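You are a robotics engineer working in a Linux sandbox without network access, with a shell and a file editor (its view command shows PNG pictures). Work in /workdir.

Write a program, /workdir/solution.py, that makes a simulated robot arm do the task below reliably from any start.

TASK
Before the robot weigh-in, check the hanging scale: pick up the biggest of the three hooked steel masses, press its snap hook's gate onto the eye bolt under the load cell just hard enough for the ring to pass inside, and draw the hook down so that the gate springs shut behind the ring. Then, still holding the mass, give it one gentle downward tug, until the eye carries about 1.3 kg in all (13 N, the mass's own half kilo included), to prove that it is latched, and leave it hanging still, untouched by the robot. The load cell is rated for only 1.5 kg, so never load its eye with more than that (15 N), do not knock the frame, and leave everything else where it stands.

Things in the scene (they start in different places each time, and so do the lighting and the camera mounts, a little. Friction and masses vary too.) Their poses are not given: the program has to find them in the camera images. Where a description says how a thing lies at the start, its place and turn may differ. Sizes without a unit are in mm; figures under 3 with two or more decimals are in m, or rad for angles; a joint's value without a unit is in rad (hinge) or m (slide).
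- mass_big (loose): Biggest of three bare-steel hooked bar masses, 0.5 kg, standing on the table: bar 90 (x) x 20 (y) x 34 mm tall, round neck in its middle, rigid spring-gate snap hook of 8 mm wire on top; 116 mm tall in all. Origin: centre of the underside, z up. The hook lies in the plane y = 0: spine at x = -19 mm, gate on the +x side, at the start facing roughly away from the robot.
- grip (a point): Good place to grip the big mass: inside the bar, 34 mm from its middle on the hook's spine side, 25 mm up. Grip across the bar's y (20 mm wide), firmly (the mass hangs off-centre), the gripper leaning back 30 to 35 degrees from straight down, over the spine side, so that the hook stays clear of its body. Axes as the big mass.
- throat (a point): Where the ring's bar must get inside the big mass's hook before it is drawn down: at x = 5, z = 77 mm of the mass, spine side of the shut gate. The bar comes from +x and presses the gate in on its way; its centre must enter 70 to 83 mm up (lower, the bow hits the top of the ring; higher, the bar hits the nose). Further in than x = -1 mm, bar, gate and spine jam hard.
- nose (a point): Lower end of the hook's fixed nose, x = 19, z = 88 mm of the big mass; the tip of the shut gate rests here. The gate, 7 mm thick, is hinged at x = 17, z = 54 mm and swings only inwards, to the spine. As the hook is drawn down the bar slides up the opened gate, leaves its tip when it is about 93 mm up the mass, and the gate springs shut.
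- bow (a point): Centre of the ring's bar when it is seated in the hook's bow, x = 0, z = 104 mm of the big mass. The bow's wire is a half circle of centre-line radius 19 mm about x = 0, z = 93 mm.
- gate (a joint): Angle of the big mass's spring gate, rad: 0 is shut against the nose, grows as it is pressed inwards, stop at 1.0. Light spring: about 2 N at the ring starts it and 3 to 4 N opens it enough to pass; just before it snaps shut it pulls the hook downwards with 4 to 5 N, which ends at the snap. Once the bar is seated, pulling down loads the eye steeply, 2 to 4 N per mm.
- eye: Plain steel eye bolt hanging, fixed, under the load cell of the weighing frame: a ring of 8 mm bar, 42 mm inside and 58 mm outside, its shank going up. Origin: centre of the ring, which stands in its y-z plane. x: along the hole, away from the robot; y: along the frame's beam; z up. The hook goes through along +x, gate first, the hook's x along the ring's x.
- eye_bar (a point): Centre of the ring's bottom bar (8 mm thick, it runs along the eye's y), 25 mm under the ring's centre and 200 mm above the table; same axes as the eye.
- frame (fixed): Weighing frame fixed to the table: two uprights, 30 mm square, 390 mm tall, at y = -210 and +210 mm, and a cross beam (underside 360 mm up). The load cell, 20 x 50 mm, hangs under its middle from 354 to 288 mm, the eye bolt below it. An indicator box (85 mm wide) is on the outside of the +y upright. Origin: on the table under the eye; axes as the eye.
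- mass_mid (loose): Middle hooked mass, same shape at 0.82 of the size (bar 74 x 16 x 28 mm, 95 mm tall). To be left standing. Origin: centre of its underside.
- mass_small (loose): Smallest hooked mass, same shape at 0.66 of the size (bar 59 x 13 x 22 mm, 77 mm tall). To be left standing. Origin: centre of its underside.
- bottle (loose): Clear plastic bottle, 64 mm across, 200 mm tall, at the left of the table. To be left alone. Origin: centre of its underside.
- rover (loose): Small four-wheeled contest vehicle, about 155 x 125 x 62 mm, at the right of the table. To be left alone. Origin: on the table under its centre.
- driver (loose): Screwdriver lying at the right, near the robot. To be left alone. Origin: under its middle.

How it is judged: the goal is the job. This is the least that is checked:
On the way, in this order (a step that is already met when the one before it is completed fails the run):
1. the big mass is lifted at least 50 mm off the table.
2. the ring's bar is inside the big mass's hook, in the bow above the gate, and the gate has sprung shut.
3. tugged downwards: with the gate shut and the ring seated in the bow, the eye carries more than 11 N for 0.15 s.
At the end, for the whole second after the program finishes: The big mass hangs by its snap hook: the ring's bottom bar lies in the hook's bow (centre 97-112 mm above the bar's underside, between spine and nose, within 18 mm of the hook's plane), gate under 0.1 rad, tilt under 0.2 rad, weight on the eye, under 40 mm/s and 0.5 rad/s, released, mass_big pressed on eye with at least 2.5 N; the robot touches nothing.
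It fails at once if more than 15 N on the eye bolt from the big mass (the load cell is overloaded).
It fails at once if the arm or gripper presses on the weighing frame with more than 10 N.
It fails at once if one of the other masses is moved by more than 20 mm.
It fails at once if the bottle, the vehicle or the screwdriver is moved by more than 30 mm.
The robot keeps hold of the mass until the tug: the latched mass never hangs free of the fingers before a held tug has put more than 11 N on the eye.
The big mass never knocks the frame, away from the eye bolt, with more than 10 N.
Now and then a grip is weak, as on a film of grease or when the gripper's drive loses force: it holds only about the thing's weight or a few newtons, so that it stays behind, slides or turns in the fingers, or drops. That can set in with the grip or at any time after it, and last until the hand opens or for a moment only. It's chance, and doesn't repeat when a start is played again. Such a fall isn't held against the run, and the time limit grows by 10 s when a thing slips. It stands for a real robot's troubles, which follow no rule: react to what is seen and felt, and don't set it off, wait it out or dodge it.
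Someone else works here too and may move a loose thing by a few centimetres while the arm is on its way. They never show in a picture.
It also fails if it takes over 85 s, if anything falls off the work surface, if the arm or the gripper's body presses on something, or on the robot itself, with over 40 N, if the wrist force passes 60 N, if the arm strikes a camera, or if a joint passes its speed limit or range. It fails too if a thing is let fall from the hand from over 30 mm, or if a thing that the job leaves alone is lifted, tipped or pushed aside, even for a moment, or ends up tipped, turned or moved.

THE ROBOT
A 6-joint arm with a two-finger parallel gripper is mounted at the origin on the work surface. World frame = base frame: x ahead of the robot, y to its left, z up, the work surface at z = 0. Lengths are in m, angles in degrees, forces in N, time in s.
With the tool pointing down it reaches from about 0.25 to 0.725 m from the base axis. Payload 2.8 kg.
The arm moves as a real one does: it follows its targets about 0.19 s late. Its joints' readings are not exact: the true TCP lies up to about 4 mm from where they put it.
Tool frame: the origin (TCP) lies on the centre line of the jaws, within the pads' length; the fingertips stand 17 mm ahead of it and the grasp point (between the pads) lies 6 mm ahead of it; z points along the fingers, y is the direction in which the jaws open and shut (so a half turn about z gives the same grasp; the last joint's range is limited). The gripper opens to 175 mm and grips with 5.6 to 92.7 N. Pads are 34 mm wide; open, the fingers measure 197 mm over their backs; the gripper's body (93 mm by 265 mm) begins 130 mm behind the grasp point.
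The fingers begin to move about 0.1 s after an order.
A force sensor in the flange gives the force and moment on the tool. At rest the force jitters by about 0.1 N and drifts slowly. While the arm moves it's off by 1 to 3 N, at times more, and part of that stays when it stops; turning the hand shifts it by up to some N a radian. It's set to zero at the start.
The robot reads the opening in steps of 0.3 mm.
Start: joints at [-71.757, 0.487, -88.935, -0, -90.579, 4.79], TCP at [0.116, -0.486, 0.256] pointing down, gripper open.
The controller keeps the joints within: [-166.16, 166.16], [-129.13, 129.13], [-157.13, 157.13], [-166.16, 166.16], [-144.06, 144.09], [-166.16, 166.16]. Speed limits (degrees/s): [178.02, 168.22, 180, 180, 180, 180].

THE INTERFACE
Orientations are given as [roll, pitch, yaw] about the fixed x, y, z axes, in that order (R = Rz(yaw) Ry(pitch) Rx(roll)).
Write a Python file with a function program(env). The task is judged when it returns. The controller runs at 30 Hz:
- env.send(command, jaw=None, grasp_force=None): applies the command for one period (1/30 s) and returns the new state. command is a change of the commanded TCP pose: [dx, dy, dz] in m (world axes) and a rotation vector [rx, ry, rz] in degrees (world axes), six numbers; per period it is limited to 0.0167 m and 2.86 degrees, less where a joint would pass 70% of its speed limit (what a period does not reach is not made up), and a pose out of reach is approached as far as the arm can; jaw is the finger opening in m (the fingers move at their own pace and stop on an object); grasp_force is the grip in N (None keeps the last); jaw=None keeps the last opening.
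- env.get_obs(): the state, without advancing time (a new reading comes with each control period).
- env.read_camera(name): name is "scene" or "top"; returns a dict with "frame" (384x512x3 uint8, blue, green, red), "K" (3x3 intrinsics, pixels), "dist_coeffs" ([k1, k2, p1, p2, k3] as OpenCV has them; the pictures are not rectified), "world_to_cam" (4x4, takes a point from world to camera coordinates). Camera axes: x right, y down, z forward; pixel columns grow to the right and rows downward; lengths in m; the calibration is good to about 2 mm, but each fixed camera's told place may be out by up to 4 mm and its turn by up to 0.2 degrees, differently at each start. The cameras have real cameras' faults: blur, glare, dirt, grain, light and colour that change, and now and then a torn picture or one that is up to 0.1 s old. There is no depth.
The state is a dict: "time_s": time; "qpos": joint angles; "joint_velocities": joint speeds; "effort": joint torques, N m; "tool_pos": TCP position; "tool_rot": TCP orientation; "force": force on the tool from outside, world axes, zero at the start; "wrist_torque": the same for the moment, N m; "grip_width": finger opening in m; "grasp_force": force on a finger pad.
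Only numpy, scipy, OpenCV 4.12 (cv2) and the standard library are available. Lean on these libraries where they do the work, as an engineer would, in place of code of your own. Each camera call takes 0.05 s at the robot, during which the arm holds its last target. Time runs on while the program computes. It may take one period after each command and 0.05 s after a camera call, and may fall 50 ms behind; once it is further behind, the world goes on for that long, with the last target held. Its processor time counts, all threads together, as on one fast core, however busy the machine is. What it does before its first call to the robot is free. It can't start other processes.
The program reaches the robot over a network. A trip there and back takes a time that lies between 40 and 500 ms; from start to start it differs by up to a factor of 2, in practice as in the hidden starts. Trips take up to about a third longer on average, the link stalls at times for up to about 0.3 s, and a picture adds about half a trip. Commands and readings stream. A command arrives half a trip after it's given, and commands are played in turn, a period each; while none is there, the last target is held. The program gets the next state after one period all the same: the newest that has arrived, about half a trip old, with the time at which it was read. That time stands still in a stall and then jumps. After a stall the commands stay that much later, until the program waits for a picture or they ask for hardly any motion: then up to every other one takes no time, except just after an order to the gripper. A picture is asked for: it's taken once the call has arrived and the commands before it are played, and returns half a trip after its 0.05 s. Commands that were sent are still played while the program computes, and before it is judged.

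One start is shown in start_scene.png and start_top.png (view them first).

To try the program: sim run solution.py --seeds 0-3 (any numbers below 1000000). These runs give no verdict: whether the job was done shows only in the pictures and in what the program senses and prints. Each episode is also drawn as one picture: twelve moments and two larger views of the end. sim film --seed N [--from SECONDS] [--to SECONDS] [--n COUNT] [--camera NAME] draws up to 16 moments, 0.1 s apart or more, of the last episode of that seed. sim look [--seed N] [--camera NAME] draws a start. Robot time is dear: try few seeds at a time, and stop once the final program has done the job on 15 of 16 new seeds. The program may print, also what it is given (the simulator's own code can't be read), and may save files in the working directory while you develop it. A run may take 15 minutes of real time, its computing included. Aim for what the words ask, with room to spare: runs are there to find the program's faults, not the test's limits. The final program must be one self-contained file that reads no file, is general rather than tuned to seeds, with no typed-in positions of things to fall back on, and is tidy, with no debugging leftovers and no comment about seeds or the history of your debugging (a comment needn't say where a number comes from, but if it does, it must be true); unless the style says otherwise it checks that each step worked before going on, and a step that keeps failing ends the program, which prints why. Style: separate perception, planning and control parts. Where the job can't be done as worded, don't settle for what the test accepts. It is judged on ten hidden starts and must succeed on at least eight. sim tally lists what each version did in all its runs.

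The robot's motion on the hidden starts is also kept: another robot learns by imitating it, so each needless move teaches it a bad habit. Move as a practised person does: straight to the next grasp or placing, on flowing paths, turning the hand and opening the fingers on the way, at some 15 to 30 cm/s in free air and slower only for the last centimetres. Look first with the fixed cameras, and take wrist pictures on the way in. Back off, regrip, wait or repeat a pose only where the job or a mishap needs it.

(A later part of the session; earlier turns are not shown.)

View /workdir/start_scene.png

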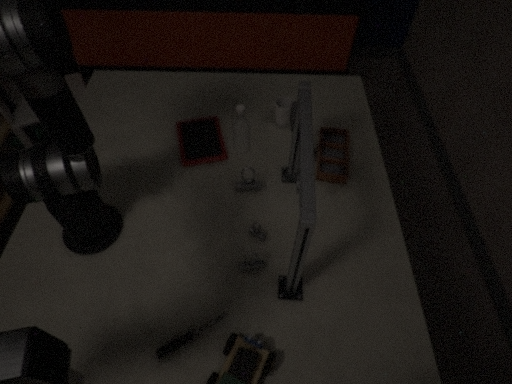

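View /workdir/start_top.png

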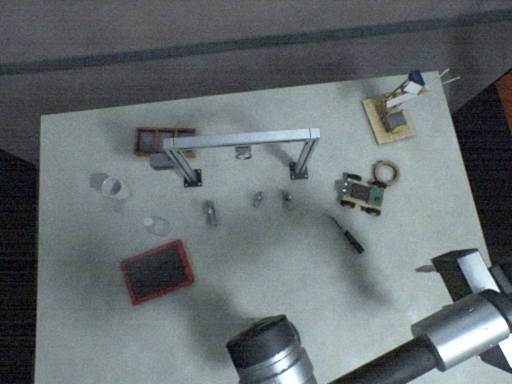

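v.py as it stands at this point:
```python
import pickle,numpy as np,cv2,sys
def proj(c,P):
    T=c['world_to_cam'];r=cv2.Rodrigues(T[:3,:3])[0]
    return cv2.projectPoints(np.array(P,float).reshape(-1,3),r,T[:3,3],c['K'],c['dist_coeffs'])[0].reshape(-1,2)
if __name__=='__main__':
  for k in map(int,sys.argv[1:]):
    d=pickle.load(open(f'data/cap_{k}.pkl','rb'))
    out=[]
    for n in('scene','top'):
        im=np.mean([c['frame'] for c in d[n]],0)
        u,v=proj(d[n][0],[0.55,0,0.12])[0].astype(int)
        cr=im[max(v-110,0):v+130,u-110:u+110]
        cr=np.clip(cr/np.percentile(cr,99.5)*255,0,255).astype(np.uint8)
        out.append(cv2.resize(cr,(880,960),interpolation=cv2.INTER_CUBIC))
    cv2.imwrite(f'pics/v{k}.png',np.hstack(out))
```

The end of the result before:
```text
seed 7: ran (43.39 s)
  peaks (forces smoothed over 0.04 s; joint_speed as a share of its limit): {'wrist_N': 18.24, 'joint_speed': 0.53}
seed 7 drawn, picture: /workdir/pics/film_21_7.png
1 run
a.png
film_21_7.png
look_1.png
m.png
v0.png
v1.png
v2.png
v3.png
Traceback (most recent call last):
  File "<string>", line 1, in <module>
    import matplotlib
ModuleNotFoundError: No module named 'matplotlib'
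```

View /workdir/pics/film_21_7.png

```bash
cd /workdir; cat > d1.py <<'E'
import pickle,numpy as np,cv2
from v import proj
np.set_printoptions(suppress=True,precision=2,linewidth=200)
log,pics=pickle.load(open('data/e1.pkl','rb'))
for i,s in enumerate(log):
    if i%(4 if s['tag'] in('in','draw','tug','ease','close','open') else 8)==0: print(s['tag'],'%.2f'%s['time_s'],s['cmd']*1e3,(s['tool_pos']-s['cmd'])*1e3,s['force'],s['wrist_torque'],'%.1f %.1f'%(s['grip_width']*1e3,s['grasp_force']))
o=[]
for t,s,a,b in pics:
    r=[]
    for c in a,b:
        im=np.mean([x['frame'] for x in c],0);u,v=proj(c[0],s['tool_pos']+[.03,0,.03])[0].astype(int)
        cr=im[v-45:v+45,u-45:u+45];r.append(cv2.resize(np.clip(cr/np.percentile(cr,99.5)*255,0,255).astype(np.uint8),None,fx=3.6,fy=3.6,interpolation=cv2.INTER_CUBIC))
    o.append(np.hstack(r))
cv2.imwrite('pics/a.png',np.vstack([np.hstack(o[i:i+3]) for i in (0,3,6)]))
E
python3 d1.py
```

View /workdir/pics/a.png

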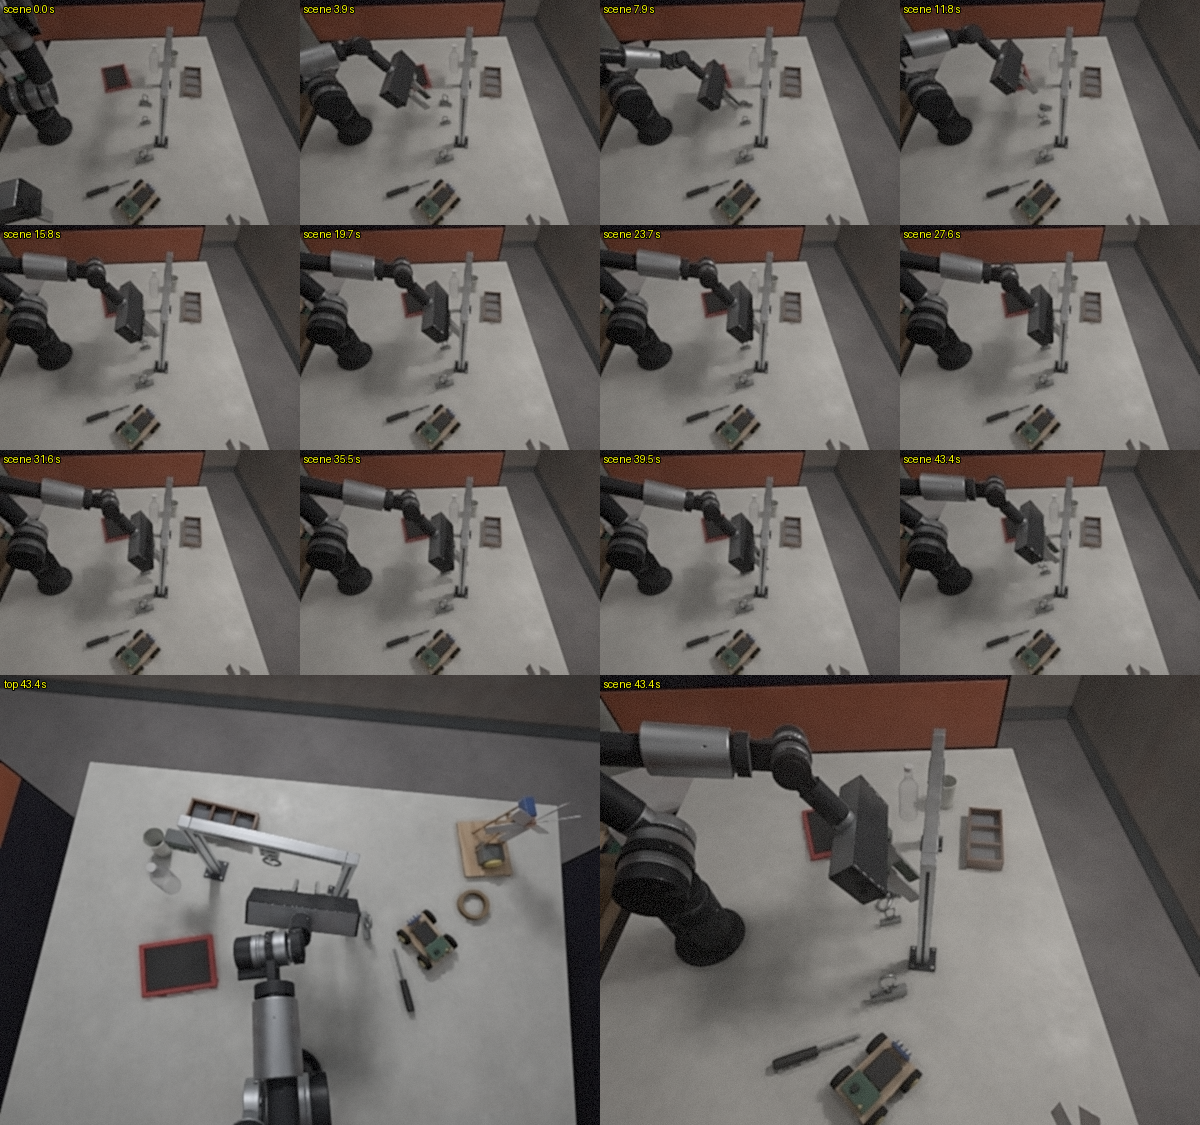

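```text
go 0.01 [ 116.4  -485.78  254.87] [-0.15 -0.18  0.03] [-0.2   0.08  0.2 ] [-0.01  0.01 -0.01] 174.9 0.0
go 0.28 [ 127.53 -472.61  252.72] [-11.38 -12.34   1.92] [-0.57 -0.63  0.3 ] [-0.04  0.04 -0.01] 149.5 0.0
go 0.54 [ 153.38 -442.    247.72] [-24.23 -28.31   4.84] [-0.58 -1.23 -0.54] [-0.03  0.07 -0.01] 82.7 0.0
go 0.81 [ 189.82 -398.86  240.67] [-34.21 -40.41   7.36] [-0.98 -0.58 -0.21] [ 0.07  0.18 -0.01] 56.3 0.0
go 1.07 [ 232.71 -348.07  232.37] [-40.48 -48.     8.88] [-1.92 -0.08 -1.11] [ 0.16  0.31 -0.  ] 56.0 0.0
go 1.27 [ 277.93 -294.53  223.62] [-53.93 -64.08  11.58] [-0.26  1.24  0.22] [0.23 0.42 0.  ] 56.0 0.0
go 1.60 [ 321.34 -243.13  215.22] [-55.05 -65.66  12.3 ] [-2.84 -1.87  0.57] [ 0.13  0.67 -0.05] 56.0 0.0
go 1.88 [ 358.81 -198.77  207.97] [-53.9  -64.61  11.1 ] [-2.75  0.59 -1.56] [0.26 0.8  0.04] 56.0 0.0
go 2.14 [ 386.21 -166.33  202.67] [-41.58 -50.1    8.92] [-2.13  0.3  -1.47] [0.23 0.95 0.05] 56.0 0.0
go 2.41 [ 399.41 -150.7   200.12] [-23.41 -28.13   5.27] [-2.22  3.09 -0.68] [0.18 1.07 0.06] 56.0 0.0
go 2.67 [ 400.05 -135.67  196.05] [ -5.14 -20.51   5.56] [-3.11  1.3   0.03] [0.15 1.12 0.07] 56.0 0.0
go 2.94 [400.21 -82.13 181.3 ] [ -0.58 -62.51  17.26] [-3.19 -0.72 -0.32] [-0.01  1.14 -0.02] 56.0 0.0
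go 3.21 [400.45  -7.47 160.72] [ -0.76 -97.71  26.58] [-2.14 -1.07 -0.45] [0.03 1.14 0.01] 56.0 0.0
go 3.48 [400.69  68.43 139.81] [   0.24 -105.72   29.35] [-3.54  1.29 -1.35] [0.08 1.14 0.01] 56.0 0.0
go 3.74 [400.87 125.7  124.03] [  0.72 -85.7   25.61] [-3.69  1.66 -0.04] [0.09 1.19 0.03] 56.0 0.0
go 4.01 [400.93 144.89 118.74] [ -1.12 -40.28   9.8 ] [-2.54  1.74 -1.01] [0.16 1.19 0.08] 56.0 0.0
go 4.28 [400.93 144.89 118.74] [-1.85 -5.64 -0.32] [-2.56  1.64 -1.39] [0.19 1.21 0.1 ] 56.0 0.0
down 5.24 [401.27 144.86 117.95] [-0.29 -0.31  1.4 ] [-3.16  1.49 -0.58] [0.12 1.14 0.05] 56.0 0.0
down 5.51 [408.1  144.38 102.01] [-5.57  2.38 16.36] [-3.52  1.52  0.46] [0.12 1.19 0.04] 56.0 0.0
down 5.78 [419.94 143.54  74.39] [-10.04   1.71  26.07] [-4.08  1.36  0.1 ] [0.09 1.17 0.03] 56.0 0.0
down 6.04 [431.79 142.71  46.76] [-10.43   1.14  26.94] [-2.75  1.54 -0.44] [0.1  1.15 0.05] 56.0 0.0
down 6.31 [438.62 142.22  30.82] [-6.32  0.32 16.12] [-3.19  1.   -0.43] [0.11 1.16 0.04] 56.0 0.0
down 6.58 [438.96 142.2   30.03] [-0.34 -0.03  2.93] [-5.88  0.68 13.9 ] [ 0.3  -0.57  0.02] 56.0 7.0
down 6.84 [438.96 142.2   30.03] [1.48 1.07 2.61] [-6.48  0.15 17.17] [ 0.27 -0.96 -0.04] 56.0 8.3
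close 7.67 [438.96 142.2   30.03] [1.61 1.16 2.6 ] [-6.27 -0.04 17.56] [ 0.26 -0.99 -0.04] 56.0 8.5
close 7.81 [438.96 142.2   30.03] [1.77 1.71 2.66] [-4.33  2.83 12.06] [ 0.67 -0.58  0.32] 43.9 5.7
close 7.94 [438.96 142.2   30.03] [1.42 1.38 2.05] [-2.54  1.24 -0.04] [0.11 1.14 0.07] 12.1 0.0
close 8.07 [438.96 142.2   30.03] [1.11 1.01 1.46] [-3.01  1.02 -0.29] [0.09 1.16 0.05] 0.6 0.0
close 8.20 [438.96 142.2   30.03] [0.72 0.51 1.12] [-2.96  1.1  -0.75] [0.08 1.17 0.04] 0.3 0.0
close 8.34 [438.96 142.2   30.03] [0.44 0.12 0.91] [-2.71  0.88 -0.53] [0.1  1.16 0.04] 0.3 0.0
close 8.47 [438.96 142.2   30.03] [ 0.3  -0.06  0.81] [-2.64  1.06 -0.87] [0.1  1.18 0.05] 0.3 0.0
close 8.61 [438.96 142.2   30.03] [ 0.08 -0.27  0.58] [-2.89  0.44 -0.69] [0.09 1.16 0.04] 0.3 0.0
close 8.74 [438.96 142.2   30.03] [ 0.04 -0.33  0.54] [-2.71  0.92 -0.85] [0.1  1.17 0.04] 0.3 0.0
lift 9.56 [438.96 142.2   32.45] [-0.01 -0.38 -1.91] [-2.79  0.65 -0.56] [0.09 1.15 0.04] 0.3 0.0
lift 9.82 [438.96 142.2   57.47] [ -2.46  -3.5  -25.62] [-3.48  0.56 -1.76] [0.1  1.28 0.02] 0.3 0.0
lift 10.08 [438.96 142.2   96.65] [  0.37  -1.95 -35.9 ] [-2.5   1.33 -1.97] [0.11 1.17 0.05] 0.3 0.0
lift 10.36 [438.96 142.2  133.81] [  0.79  -1.42 -33.04] [-3.77  1.05 -1.24] [0.1  1.16 0.03] 0.3 0.0
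lift 10.62 [438.96 142.2  152.75] [  0.76  -1.03 -16.63] [-3.54  0.83  0.87] [0.09 1.14 0.05] 0.3 0.0
lift 10.89 [438.96 142.2  153.03] [ 0.22 -0.45 -1.31] [-3.27  1.39 -0.46] [0.1  1.15 0.07] 0.3 0.0
lift 11.15 [438.96 142.2  153.03] [-0.13 -0.51 -0.03] [-2.85  1.39 -0.48] [0.11 1.17 0.06] 0.3 0.0
carry 12.42 [441.94 137.94 153.03] [-2.92  3.94  0.61] [-2.36  1.   -0.6 ] [0.09 1.17 0.04] 0.3 0.0
carry 12.69 [456.52 117.12 153.03] [-14.2   19.37   0.19] [-3.86  2.44 -0.39] [0.18 1.19 0.08] 0.3 0.0
carry 12.96 [478.05  86.35 153.03] [-20.27  28.99   1.86] [-4.01  2.04  0.41] [0.1  1.17 0.09] 0.3 0.0
carry 13.22 [500.68  54.02 153.03] [-21.58  30.92   2.22] [-3.96  1.13 -1.13] [0.08 1.17 0.05] 0.3 0.0
carry 13.49 [518.56  28.49 153.03] [-17.41  24.54   2.25] [-2.62  0.46 -0.58] [0.03 1.15 0.05] 0.3 0.0
carry 13.75 [525.81  18.12 153.03] [-8.01 10.54  2.2 ] [-2.65  0.36 -1.08] [-0.    1.15  0.05] 0.3 0.0
carry 14.02 [525.81  18.12 153.03] [-0.85  0.49  1.51] [-2.93  0.51 -1.04] [0.02 1.16 0.02] 0.3 0.0
carry 14.28 [525.81  18.12 153.03] [-0.09  0.22  0.91] [-3.36  1.42 -0.77] [0.04 1.17 0.06] 0.3 0.0
carry 15.22 [531.76  18.05 153.03] [-5.85 -0.25  0.63] [-2.99  0.8  -0.91] [0.03 1.18 0.04] 0.3 0.0
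carry 15.52 [548.04  17.85 153.03] [-16.08  -0.05   0.82] [-4.01  1.59 -0.68] [0.05 1.21 0.04] 0.3 0.0
carry 15.77 [555.81  17.76 153.03] [-10.33  -0.23   0.48] [-2.75  0.77 -0.31] [0.05 1.14 0.06] 0.3 0.0
carry 16.05 [555.81  17.76 153.03] [-1.03 -0.42  0.17] [-3.49  0.68  0.  ] [0.05 1.14 0.04] 0.3 0.0
carry 16.31 [555.81  17.76 153.03] [-0.02 -0.26  0.87] [-3.17  1.17 -0.72] [0.03 1.17 0.04] 0.3 0.0
carry 16.58 [555.81  17.76 153.03] [ 0.05 -0.3   0.68] [-3.67  1.05 -0.41] [0.03 1.17 0.06] 0.3 0.0
in 17.56 [556.69  17.75 153.03] [-0.82 -0.31  0.61] [-3.6   1.06 -0.94] [0.03 1.17 0.04] 0.3 0.0
in 17.69 [557.85  17.74 153.03] [-1.73 -0.25  0.63] [-3.7   0.75 -0.78] [0.04 1.19 0.05] 0.3 0.0
in 17.82 [559.02  17.72 153.03] [-1.91 -0.28  0.71] [-3.03  1.01 -1.03] [0.04 1.19 0.05] 0.3 0.0
in 17.96 [560.19  17.71 153.03] [-2.03 -0.31  0.59] [-3.    1.19 -0.71] [0.03 1.17 0.07] 0.3 0.0
in 18.09 [561.35  17.7  153.03] [-2.06 -0.31  0.58] [-3.37  1.34 -0.53] [0.03 1.17 0.06] 0.3 0.0
in 18.22 [562.52  17.68 153.03] [-2.13 -0.3   0.6 ] [-3.35  0.51 -0.63] [0.04 1.18 0.06] 0.3 0.0
in 18.36 [563.69  17.67 153.03] [-2.06 -0.29  0.61] [-3.67  0.72 -0.62] [0.02 1.17 0.04] 0.3 0.0
in 18.48 [564.85  17.66 153.03] [-2.14 -0.29  0.61] [-3.57  0.79 -0.41] [0.04 1.18 0.06] 0.3 0.0
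in 18.62 [566.02  17.64 153.03] [-2.07 -0.29  0.61] [-3.09  0.82 -0.85] [0.04 1.15 0.05] 0.3 0.0
in 18.76 [567.19  17.63 153.03] [-2.07 -0.29  0.61] [-3.47  0.76 -0.54] [0.04 1.18 0.05] 0.3 0.0
in 18.89 [568.35  17.61 153.03] [-2.12 -0.29  0.61] [-3.38  1.06 -0.19] [0.05 1.17 0.04] 0.3 0.0
in 19.02 [569.52  17.6  153.03] [-2.13 -0.29  0.62] [-3.23  0.56 -0.77] [0.03 1.16 0.04] 0.3 0.0
in 19.16 [570.69  17.59 153.03] [-2.14 -0.29  0.62] [-2.87  0.55 -0.5 ] [0.02 1.17 0.04] 0.3 0.0
in 19.29 [571.85  17.57 153.03] [-2.14 -0.29  0.61] [-3.08  0.73 -0.76] [0.02 1.18 0.04] 0.3 0.0
in 19.43 [573.02  17.56 153.03] [-2.14 -0.29  0.62] [-3.52  0.79 -1.14] [0.03 1.17 0.05] 0.3 0.0
in 19.56 [574.19  17.55 153.03] [-2.14 -0.29  0.61] [-3.37  1.39 -0.37] [0.03 1.19 0.05] 0.3 0.0
in 19.69 [575.35  17.53 153.03] [-2.14 -0.29  0.61] [-3.57  1.11 -0.68] [0.03 1.18 0.06] 0.3 0.0
in 19.82 [576.52  17.52 153.03] [-2.14 -0.29  0.61] [-3.83  1.47 -0.7 ] [0.03 1.17 0.04] 0.3 0.0
in 19.96 [577.69  17.5  153.03] [-2.14 -0.29  0.62] [-3.87  0.96 -0.85] [0.04 1.18 0.05] 0.3 0.0
in 20.08 [578.85  17.49 153.03] [-2.21 -0.29  0.62] [-3.39  1.21 -0.3 ] [0.03 1.17 0.06] 0.3 0.0
in 20.22 [580.02  17.48 153.03] [-2.21 -0.29  0.62] [-3.03  1.62 -0.51] [0.03 1.17 0.05] 0.3 0.0
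in 20.36 [581.19  17.46 153.03] [-2.14 -0.29  0.62] [-3.33  1.24 -0.79] [0.03 1.17 0.05] 0.3 0.0
in 20.49 [582.35  17.45 153.03] [-2.14 -0.29  0.62] [-3.17  1.13 -0.11] [0.03 1.16 0.04] 0.3 0.0
in 20.62 [583.52  17.44 153.03] [-2.14 -0.29  0.62] [-3.28  0.51 -0.57] [0.03 1.15 0.05] 0.3 0.0
in 20.75 [584.69  17.42 153.03] [-2.21 -0.29  0.62] [-3.22  1.16 -0.13] [0.04 1.15 0.04] 0.3 0.0
in 20.89 [585.85  17.41 153.03] [-2.14 -0.29  0.61] [-3.36  1.11 -0.65] [0.04 1.16 0.05] 0.3 0.0
in 21.02 [587.02  17.39 153.03] [-2.14 -0.29  0.62] [-3.32  1.08 -0.28] [0.04 1.16 0.05] 0.3 0.0
in 21.16 [588.19  17.38 153.03] [-2.14 -0.29  0.61] [-3.55  1.15 -0.23] [0.03 1.17 0.05] 0.3 0.0
in 21.29 [589.35  17.37 153.03] [-2.14 -0.3   0.62] [-3.67  1.12 -0.37] [0.04 1.17 0.04] 0.3 0.0
in 21.41 [590.52  17.35 153.03] [-2.28 -0.29  0.62] [-3.52  0.71 -0.44] [0.05 1.13 0.07] 0.3 0.0
in 21.54 [590.81  17.35 153.03] [-1.41 -0.3   0.61] [-2.92  1.13 -0.64] [0.03 1.17 0.05] 0.3 0.0
in 21.69 [590.81  17.35 153.03] [-0.34 -0.33  0.57] [-3.41  1.31 -0.41] [0.04 1.17 0.06] 0.3 0.0
in 21.82 [590.81  17.35 153.03] [-0.07 -0.33  0.55] [-3.    0.86 -0.26] [0.04 1.17 0.06] 0.3 0.0
in 21.96 [590.81  17.35 153.03] [ 0.02 -0.31  0.64] [-3.15  0.91 -0.66] [0.04 1.16 0.05] 0.3 0.0
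in 22.02 [590.81  17.35 153.03] [ 0.04 -0.31  0.65] [-3.41  1.35 -0.35] [0.04 1.17 0.05] 0.3 0.0
in 22.23 [590.81  17.35 153.03] [ 0.06 -0.31  0.64] [-3.22  1.36 -0.71] [0.03 1.18 0.06] 0.3 0.0
in 22.35 [590.81  17.35 153.03] [ 0.06 -0.31  0.63] [-3.28  1.08 -0.49] [0.03 1.17 0.05] 0.3 0.0
draw 23.17 [590.83  17.35 152.8 ] [ 0.04 -0.32  0.85] [-3.25  1.06 -0.65] [0.02 1.18 0.05] 0.3 0.0
draw 23.31 [590.92  17.35 151.87] [-0.05 -0.32  1.78] [-3.26  1.04 -0.41] [0.03 1.17 0.04] 0.3 0.0
draw 23.44 [591.01  17.35 150.93] [ 0.22 -0.19  2.61] [-3.45  0.76 -0.8 ] [0.03 1.17 0.04] 0.3 0.0
draw 23.57 [591.1   17.35 150.  ] [ 0.56 -0.04  3.26] [-3.57  0.89 -0.35] [0.04 1.19 0.05] 0.3 0.0
draw 23.71 [591.19  17.34 149.07] [0.98 0.14 3.93] [-2.98  1.13 -0.7 ] [0.03 1.17 0.06] 0.3 0.0
draw 23.84 [591.28  17.34 148.13] [0.66 0.2  3.5 ] [-3.45  0.86 -0.79] [0.03 1.17 0.05] 0.3 0.0
draw 23.98 [591.37  17.34 147.2 ] [0.13 0.04 2.74] [-3.29  1.1  -0.75] [0.03 1.17 0.05] 0.3 0.0
draw 24.11 [591.45  17.34 146.27] [-0.06  0.07  2.45] [-3.28  1.25 -0.33] [0.04 1.16 0.04] 0.3 0.0
draw 24.23 [591.54  17.34 145.33] [-0.09 -0.13  2.48] [-2.9   0.89 -0.58] [0.03 1.16 0.05] 0.3 0.0
draw 24.38 [591.63  17.34 144.4 ] [-0.1  -0.22  2.4 ] [-3.39  0.88 -0.19] [0.02 1.17 0.07] 0.3 0.0
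draw 24.51 [591.72  17.34 143.47] [-0.11 -0.25  2.38] [-3.5   0.82 -0.48] [0.03 1.15 0.05] 0.3 0.0
draw 24.64 [591.81  17.34 142.53] [-0.11 -0.25  2.38] [-3.37  0.97 -0.27] [0.03 1.17 0.05] 0.3 0.0
draw 24.77 [591.9   17.34 141.6 ] [-0.12 -0.24  2.44] [-3.7   1.03 -0.58] [0.03 1.17 0.06] 0.3 0.0
draw 24.91 [591.99  17.34 140.67] [-0.11 -0.22  2.38] [-3.25  0.71  0.02] [0.04 1.14 0.05] 0.3 0.0
draw 25.04 [592.08  17.33 139.73] [-0.11 -0.29  2.38] [-3.12  0.67 -0.12] [0.03 1.16 0.06] 0.3 0.0
draw 25.18 [592.17  17.33 138.8 ] [-0.11 -0.4   2.38] [-3.49  0.67 -0.41] [0.03 1.17 0.04] 0.3 0.0
draw 25.31 [592.25  17.33 137.87] [-0.11 -0.38  2.37] [-3.19  1.01  0.03] [0.04 1.17 0.04] 0.3 0.0
draw 25.44 [592.34  17.33 136.93] [-0.11 -0.35  2.38] [-2.88  1.2  -0.24] [0.04 1.15 0.03] 0.3 0.0
draw 25.57 [592.43  17.33 136.  ] [-0.11 -0.32  2.38] [-3.46  0.73  0.44] [0.05 1.16 0.05] 0.3 0.0
draw 25.71 [592.52  17.33 135.07] [-0.11 -0.3   2.38] [-3.06  0.83  0.21] [0.04 1.17 0.05] 0.3 0.0
draw 25.83 [592.61  17.33 134.13] [-0.12 -0.27  2.44] [-3.35  0.87 -0.59] [0.05 1.17 0.04] 0.3 0.0
draw 25.98 [592.7   17.33 133.2 ] [-0.11 -0.24  2.38] [-3.13  1.38 -0.55] [0.04 1.17 0.05] 0.3 0.0
draw 26.11 [592.79  17.33 132.27] [-0.11 -0.25  2.38] [-2.77  0.8  -0.47] [0.03 1.17 0.06] 0.3 0.0
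draw 26.24 [592.81  17.33 132.03] [-0.04 -0.4   1.67] [-3.23  1.22 -0.57] [0.02 1.17 0.05] 0.3 0.0
draw 26.38 [592.81  17.33 132.03] [-0.02 -0.4   0.87] [-3.48  1.22 -0.12] [0.06 1.16 0.06] 0.3 0.0
draw 26.51 [592.81  17.33 132.03] [ 0.03 -0.39  0.67] [-3.49  1.07 -0.38] [0.05 1.17 0.05] 0.3 0.0
draw 26.64 [592.81  17.33 132.03] [ 0.08 -0.38  0.69] [-3.18  0.9  -0.07] [0.02 1.17 0.05] 0.3 0.0
draw 26.77 [592.81  17.33 132.03] [ 0.08 -0.38  0.67] [-3.03  1.04 -0.51] [0.03 1.17 0.06] 0.3 0.0
draw 26.90 [592.81  17.33 132.03] [ 0.07 -0.38  0.64] [-2.9   0.7  -0.25] [0.04 1.15 0.05] 0.3 0.0
draw 27.04 [592.81  17.33 132.03] [ 0.06 -0.38  0.63] [-3.23  0.95 -0.64] [0.04 1.16 0.05] 0.3 0.0
tug 27.86 [592.82  17.33 131.97] [ 0.05 -0.38  0.68] [-2.99  1.06 -0.23] [0.04 1.16 0.05] 0.3 0.0
tug 28.00 [592.87  17.33 131.7 ] [ 0.   -0.38  0.95] [-3.44  1.25 -0.18] [0.04 1.17 0.04] 0.3 0.0
tug 28.13 [592.91  17.32 131.43] [ 0.   -0.37  1.21] [-3.13  1.06 -0.48] [0.04 1.18 0.05] 0.3 0.0
tug 28.27 [592.95  17.32 131.17] [-0.04 -0.33  1.09] [-3.03  0.91  0.02] [0.03 1.18 0.07] 0.3 0.0
tug 28.40 [593.    17.32 130.9 ] [-0.07 -0.38  1.05] [-3.41  1.05 -0.56] [0.03 1.16 0.06] 0.3 0.0
tug 28.52 [593.04  17.32 130.63] [-0.04 -0.36  1.12] [-3.18  1.1  -0.18] [0.03 1.16 0.07] 0.3 0.0
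tug 28.67 [593.09  17.32 130.37] [-0.03 -0.33  1.13] [-3.32  1.01 -0.14] [0.03 1.16 0.04] 0.3 0.0
tug 28.80 [593.13  17.32 130.1 ] [-0.03 -0.31  1.13] [-2.81  0.98 -0.34] [0.04 1.15 0.04] 0.3 0.0
tug 28.93 [593.18  17.32 129.83] [-0.03 -0.3   1.15] [-3.24  0.96 -0.09] [0.05 1.16 0.05] 0.3 0.0
tug 29.07 [593.22  17.32 129.57] [-0.03 -0.29  1.13] [-3.3   1.06 -0.36] [0.05 1.17 0.07] 0.3 0.0
tug 29.19 [593.27  17.32 129.3 ] [-0.04 -0.27  1.15] [-3.07  1.31 -0.12] [0.04 1.18 0.06] 0.3 0.0
tug 29.33 [593.31  17.32 129.03] [-0.03 -0.26  1.14] [-3.56  1.35 -0.44] [0.03 1.15 0.05] 0.3 0.0
tug 29.47 [593.35  17.32 128.77] [-0.04 -0.24  1.13] [-2.74  1.05 -0.51] [0.04 1.17 0.05] 0.3 0.0
tug 29.60 [593.4   17.32 128.5 ] [-0.03 -0.23  1.14] [-3.35  1.09  0.02] [0.04 1.15 0.05] 0.3 0.0
tug 29.73 [593.44  17.32 128.23] [-0.03 -0.22  1.14] [-3.35  1.25 -0.54] [0.04 1.17 0.04] 0.3 0.0
tug 29.87 [593.49  17.32 127.97] [-0.04 -0.2   1.13] [-3.43  0.97 -0.85] [0.03 1.17 0.05] 0.3 0.0
tug 30.00 [593.53  17.32 127.7 ] [-0.04 -0.19  1.13] [-2.97  0.87 -0.06] [0.02 1.15 0.06] 0.3 0.0
tug 30.13 [593.58  17.32 127.43] [-0.04 -0.18  1.13] [-3.41  1.46 -0.75] [0.03 1.16 0.06] 0.3 0.0
tug 30.27 [593.62  17.32 127.17] [-0.04 -0.16  1.13] [-3.44  0.65 -0.27] [0.04 1.16 0.06] 0.3 0.0
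tug 30.40 [593.67  17.32 126.9 ] [-0.04 -0.17  1.14] [-3.3   0.98 -0.42] [0.05 1.16 0.05] 0.3 0.0
tug 30.53 [593.71  17.32 126.63] [-0.03 -0.35  1.13] [-3.16  1.26 -0.35] [0.03 1.16 0.06] 0.3 0.0
tug 30.67 [593.75  17.31 126.37] [-0.03 -0.38  1.13] [-3.63  1.2  -0.13] [0.04 1.16 0.03] 0.3 0.0
tug 30.80 [593.8   17.31 126.1 ] [-0.03 -0.36  1.14] [-3.56  1.11 -0.37] [0.03 1.16 0.04] 0.3 0.0
tug 30.93 [593.84  17.31 125.83] [-0.03 -0.35  1.14] [-3.48  1.12 -0.51] [0.03 1.16 0.06] 0.3 0.0
tug 31.07 [593.89  17.31 125.57] [-0.03 -0.33  1.14] [-3.17  1.37 -0.47] [0.06 1.16 0.05] 0.3 0.0
tug 31.20 [593.93  17.31 125.3 ] [-0.03 -0.32  1.14] [-3.47  1.   -0.3 ] [0.05 1.17 0.05] 0.3 0.0
tug 31.33 [593.98  17.31 125.03] [-0.03 -0.31  1.14] [-3.08  0.91 -0.2 ] [0.04 1.16 0.07] 0.3 0.0
tug 31.46 [594.02  17.31 124.77] [-0.03 -0.29  1.15] [-3.03  1.02 -0.5 ] [0.04 1.16 0.05] 0.3 0.0
tug 31.60 [594.07  17.31 124.5 ] [-0.03 -0.28  1.14] [-3.37  0.68 -0.24] [0.02 1.17 0.04] 0.3 0.0
tug 31.73 [594.11  17.31 124.23] [-0.04 -0.27  1.15] [-3.05  1.05 -0.48] [0.05 1.16 0.04] 0.3 0.0
tug 31.86 [594.15  17.31 123.97] [-0.04 -0.26  1.15] [-3.43  1.08 -0.3 ] [0.04 1.15 0.07] 0.3 0.0
tug 32.00 [594.2   17.31 123.7 ] [-0.03 -0.24  1.14] [-3.2   1.39 -0.23] [0.05 1.16 0.03] 0.3 0.0
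tug 32.13 [594.24  17.31 123.43] [-0.03 -0.27  1.14] [-3.03  1.26 -0.12] [0.04 1.17 0.05] 0.3 0.0
tug 32.27 [594.29  17.31 123.17] [-0.03 -0.42  1.14] [-3.08  1.1  -0.26] [0.03 1.17 0.06] 0.3 0.0
tug 32.40 [594.33  17.31 122.9 ] [-0.03 -0.41  1.14] [-3.38  0.93 -0.4 ] [0.03 1.18 0.04] 0.3 0.0
tug 32.52 [594.38  17.31 122.63] [-0.04 -0.4   1.17] [-3.59  1.21 -0.54] [0.04 1.16 0.03] 0.3 0.0
tug 32.66 [594.42  17.31 122.37] [-0.03 -0.39  1.16] [-3.59  0.91 -0.11] [0.05 1.15 0.05] 0.3 0.0
tug 32.79 [594.47  17.31 122.1 ] [-0.03 -0.37  1.15] [-3.03  0.56 -0.8 ] [0.04 1.15 0.07] 0.3 0.0
tug 32.92 [594.51  17.31 121.83] [-0.03 -0.36  1.15] [-3.29  1.   -0.44] [0.05 1.17 0.04] 0.3 0.0
tug 33.06 [594.55  17.31 121.57] [-0.03 -0.34  1.15] [-3.27  0.99 -0.16] [0.03 1.16 0.06] 0.3 0.0
tug 33.20 [594.6  17.3 121.3] [-0.03 -0.33  1.13] [-3.13  0.87 -0.7 ] [0.04 1.15 0.04] 0.3 0.0
tug 33.33 [594.64  17.3  121.03] [-0.03 -0.32  1.14] [-3.11  0.9  -0.52] [0.03 1.15 0.04] 0.3 0.0
tug 33.47 [594.69  17.3  120.77] [-0.03 -0.3   1.14] [-2.92  1.01 -0.36] [0.03 1.16 0.04] 0.3 0.0
tug 33.60 [594.73  17.3  120.5 ] [-0.03 -0.29  1.13] [-3.16  1.3  -0.17] [0.04 1.15 0.04] 0.3 0.0
tug 33.73 [594.78  17.3  120.23] [-0.03 -0.27  1.14] [-3.18  0.95 -0.33] [0.04 1.14 0.06] 0.3 0.0
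tug 33.87 [594.82  17.3  119.97] [-0.03 -0.26  1.14] [-3.19  0.86 -0.08] [0.04 1.16 0.04] 0.3 0.0
tug 34.00 [594.87  17.3  119.7 ] [-0.03 -0.25  1.14] [-3.2   0.87 -0.16] [0.03 1.16 0.05] 0.3 0.0
tug 34.13 [594.91  17.3  119.43] [-0.04 -0.23  1.14] [-3.55  1.07  0.1 ] [0.04 1.16 0.05] 0.3 0.0
tug 34.26 [594.95  17.3  119.17] [-0.04 -0.22  1.15] [-2.91  0.83  0.06] [0.03 1.15 0.04] 0.3 0.0
tug 34.40 [595.   17.3 118.9] [-0.04 -0.25  1.13] [-3.17  1.2  -0.27] [0.03 1.16 0.06] 0.3 0.0
tug 34.53 [595.04  17.3  118.63] [-0.03 -0.4   1.14] [-3.1   0.74 -0.74] [0.03 1.14 0.04] 0.3 0.0
tug 34.67 [595.09  17.3  118.37] [-0.03 -0.4   1.14] [-3.28  0.69 -0.19] [0.03 1.16 0.04] 0.3 0.0
tug 34.80 [595.13  17.3  118.1 ] [-0.03 -0.38  1.14] [-3.43  0.61 -0.19] [0.03 1.16 0.04] 0.3 0.0
tug 34.93 [595.18  17.3  117.83] [-0.03 -0.37  1.14] [-3.2   0.99 -0.34] [0.03 1.17 0.05] 0.3 0.0
tug 35.05 [595.22  17.3  117.57] [-0.04 -0.36  1.17] [-3.09  1.   -0.23] [0.03 1.16 0.05] 0.3 0.0
tug 35.20 [595.27  17.3  117.3 ] [-0.03 -0.35  1.13] [-3.53  0.34 -0.43] [0.03 1.15 0.05] 0.3 0.0
tug 35.33 [595.31  17.3  117.03] [-0.03 -0.33  1.13] [-2.82  0.59 -0.36] [0.03 1.16 0.05] 0.3 0.0
tug 35.47 [595.35  17.3  116.77] [-0.03 -0.32  1.14] [-3.2   0.35 -0.13] [0.03 1.15 0.04] 0.3 0.0
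tug 35.60 [595.4  17.3 116.5] [-0.03 -0.3   1.13] [-3.03  0.58 -0.2 ] [0.03 1.15 0.05] 0.3 0.0
tug 35.73 [595.44  17.29 116.23] [-0.03 -0.29  1.14] [-3.58  0.7  -0.7 ] [0.03 1.18 0.04] 0.3 0.0
tug 35.87 [595.49  17.29 115.97] [-0.04 -0.28  1.13] [-2.93  0.77 -0.41] [0.04 1.15 0.04] 0.3 0.0
tug 35.99 [595.53  17.29 115.7 ] [-0.04 -0.27  1.15] [-3.41  0.81 -0.9 ] [0.04 1.16 0.04] 0.3 0.0
tug 36.13 [595.58  17.29 115.43] [-0.04 -0.25  1.13] [-3.27  0.81 -0.28] [0.01 1.16 0.04] 0.3 0.0
tug 36.26 [595.62  17.29 115.17] [-0.04 -0.24  1.15] [-3.32  0.61 -0.09] [0.03 1.16 0.05] 0.3 0.0
tug 36.40 [595.67  17.29 114.9 ] [-0.04 -0.22  1.14] [-2.97  0.84 -0.31] [0.02 1.17 0.05] 0.3 0.0
tug 36.53 [595.71  17.29 114.63] [-0.03 -0.31  1.14] [-3.15  0.8  -0.6 ] [0.03 1.17 0.04] 0.3 0.0
tug 36.67 [595.75  17.29 114.37] [-0.03 -0.41  1.13] [-2.99  1.08 -0.34] [0.03 1.16 0.04] 0.3 0.0
tug 36.79 [595.8   17.29 114.1 ] [-0.03 -0.4   1.15] [-3.33  0.84 -0.25] [0.04 1.16 0.05] 0.3 0.0
tug 36.93 [595.81  17.29 114.03] [ 0.   -0.38  0.94] [-2.86  1.13 -0.34] [0.03 1.16 0.05] 0.3 0.0
tug 37.07 [595.81  17.29 114.03] [ 0.02 -0.38  0.7 ] [-3.33  0.52 -0.29] [0.04 1.15 0.05] 0.3 0.0
tug 37.20 [595.81  17.29 114.03] [ 0.04 -0.37  0.63] [-3.16  0.66 -0.58] [0.03 1.19 0.03] 0.3 0.0
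tug 37.33 [595.81  17.29 114.03] [ 0.06 -0.37  0.64] [-3.16  0.82 -0.21] [0.03 1.18 0.05] 0.3 0.0
tug 37.46 [595.81  17.29 114.03] [ 0.06 -0.37  0.63] [-3.26  0.62 -0.38] [0.04 1.18 0.06] 0.3 0.0
tug 37.60 [595.81  17.29 114.03] [ 0.06 -0.37  0.63] [-3.13  0.75 -0.14] [0.03 1.16 0.04] 0.3 0.0
tug 37.73 [595.81  17.29 114.03] [ 0.06 -0.37  0.63] [-3.13  0.78 -0.52] [0.04 1.15 0.03] 0.3 0.0
ease 37.87 [595.81  17.29 114.1 ] [ 0.06 -0.37  0.57] [-3.23  0.99 -0.26] [0.04 1.17 0.04] 0.3 0.0
ease 37.99 [595.81  17.29 114.1 ] [ 0.06 -0.37  0.56] [-3.16  0.36 -0.48] [0.03 1.16 0.04] 0.3 0.0
ease 38.13 [595.81  17.29 114.1 ] [ 0.06 -0.37  0.56] [-2.99  0.88 -0.8 ] [0.03 1.16 0.03] 0.3 0.0
ease 38.27 [595.81  17.29 114.1 ] [ 0.06 -0.37  0.57] [-3.05  0.93 -0.36] [0.05 1.17 0.04] 0.3 0.0
ease 38.40 [595.81  17.29 114.1 ] [ 0.06 -0.37  0.57] [-3.03  0.71 -0.53] [0.04 1.18 0.05] 0.3 0.0
ease 38.53 [595.81  17.29 114.1 ] [ 0.06 -0.37  0.56] [-3.26  0.85 -0.35] [0.02 1.16 0.04] 0.3 0.0
ease 38.67 [595.81  17.29 114.1 ] [ 0.06 -0.37  0.57] [-3.23  0.62 -0.06] [0.03 1.17 0.02] 0.3 0.0
ease 38.78 [595.81  17.29 114.1 ] [ 0.06 -0.37  0.57] [-2.86  0.96 -0.6 ] [0.03 1.16 0.03] 0.3 0.0
open 38.93 [595.81  17.29 114.1 ] [ 0.06 -0.37  0.56] [-3.05  0.61 -0.36] [0.03 1.16 0.05] 0.3 0.0
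open 39.06 [595.81  17.29 114.1 ] [ 0.06 -0.37  0.56] [-3.11  0.9  -0.56] [0.02 1.16 0.05] 1.3 0.0
open 39.20 [595.81  17.29 114.1 ] [ 0.06 -0.37  0.57] [-3.32  0.9  -0.56] [0.04 1.15 0.06] 29.9 0.0
open 39.33 [595.81  17.29 114.1 ] [ 0.06 -0.37  0.57] [-3.15  1.13 -0.47] [0.03 1.16 0.06] 48.3 0.0
open 39.46 [595.81  17.29 114.1 ] [ 0.06 -0.37  0.57] [-3.05  0.86 -0.35] [0.04 1.17 0.05] 49.9 0.0
open 39.60 [595.81  17.29 114.1 ] [ 0.06 -0.37  0.57] [-3.45  0.45 -0.7 ] [0.05 1.16 0.05] 49.9 0.0
open 39.73 [595.81  17.29 114.1 ] [ 0.06 -0.37  0.56] [-3.06  1.01 -0.63] [0.04 1.16 0.05] 49.9 0.0
open 39.87 [595.81  17.29 114.1 ] [ 0.06 -0.37  0.56] [-3.16  0.63 -0.57] [0.03 1.16 0.05] 49.9 0.0
away 40.00 [593.69  17.32 117.36] [ 2.18 -0.39 -2.7 ] [-3.1   0.78 -0.64] [0.04 1.17 0.05] 49.9 0.0
away 40.27 [580.47  17.47 137.72] [ 12.34  -1.65 -20.11] [-3.12  0.96 -0.95] [0.05 1.2  0.06] 49.9 0.0
away 40.53 [563.54  17.67 163.8 ] [ 16.63  -1.78 -23.77] [-2.47  0.91 -1.2 ] [0.03 1.18 0.05] 49.9 0.0
away 40.80 [552.8   17.8  180.34] [ 11.41  -0.96 -14.69] [-2.89  1.38 -0.82] [0.04 1.17 0.04] 49.9 0.0
away 41.07 [552.24  17.8  181.19] [ 1.99 -0.34 -0.9 ] [-3.27  0.77 -0.7 ] [0.01 1.16 0.04] 49.9 0.0
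away 41.33 [552.24  17.8  181.19] [ 0.04 -0.41 -0.14] [-2.96  0.77 -0.63] [0.04 1.16 0.06] 49.9 0.0
```

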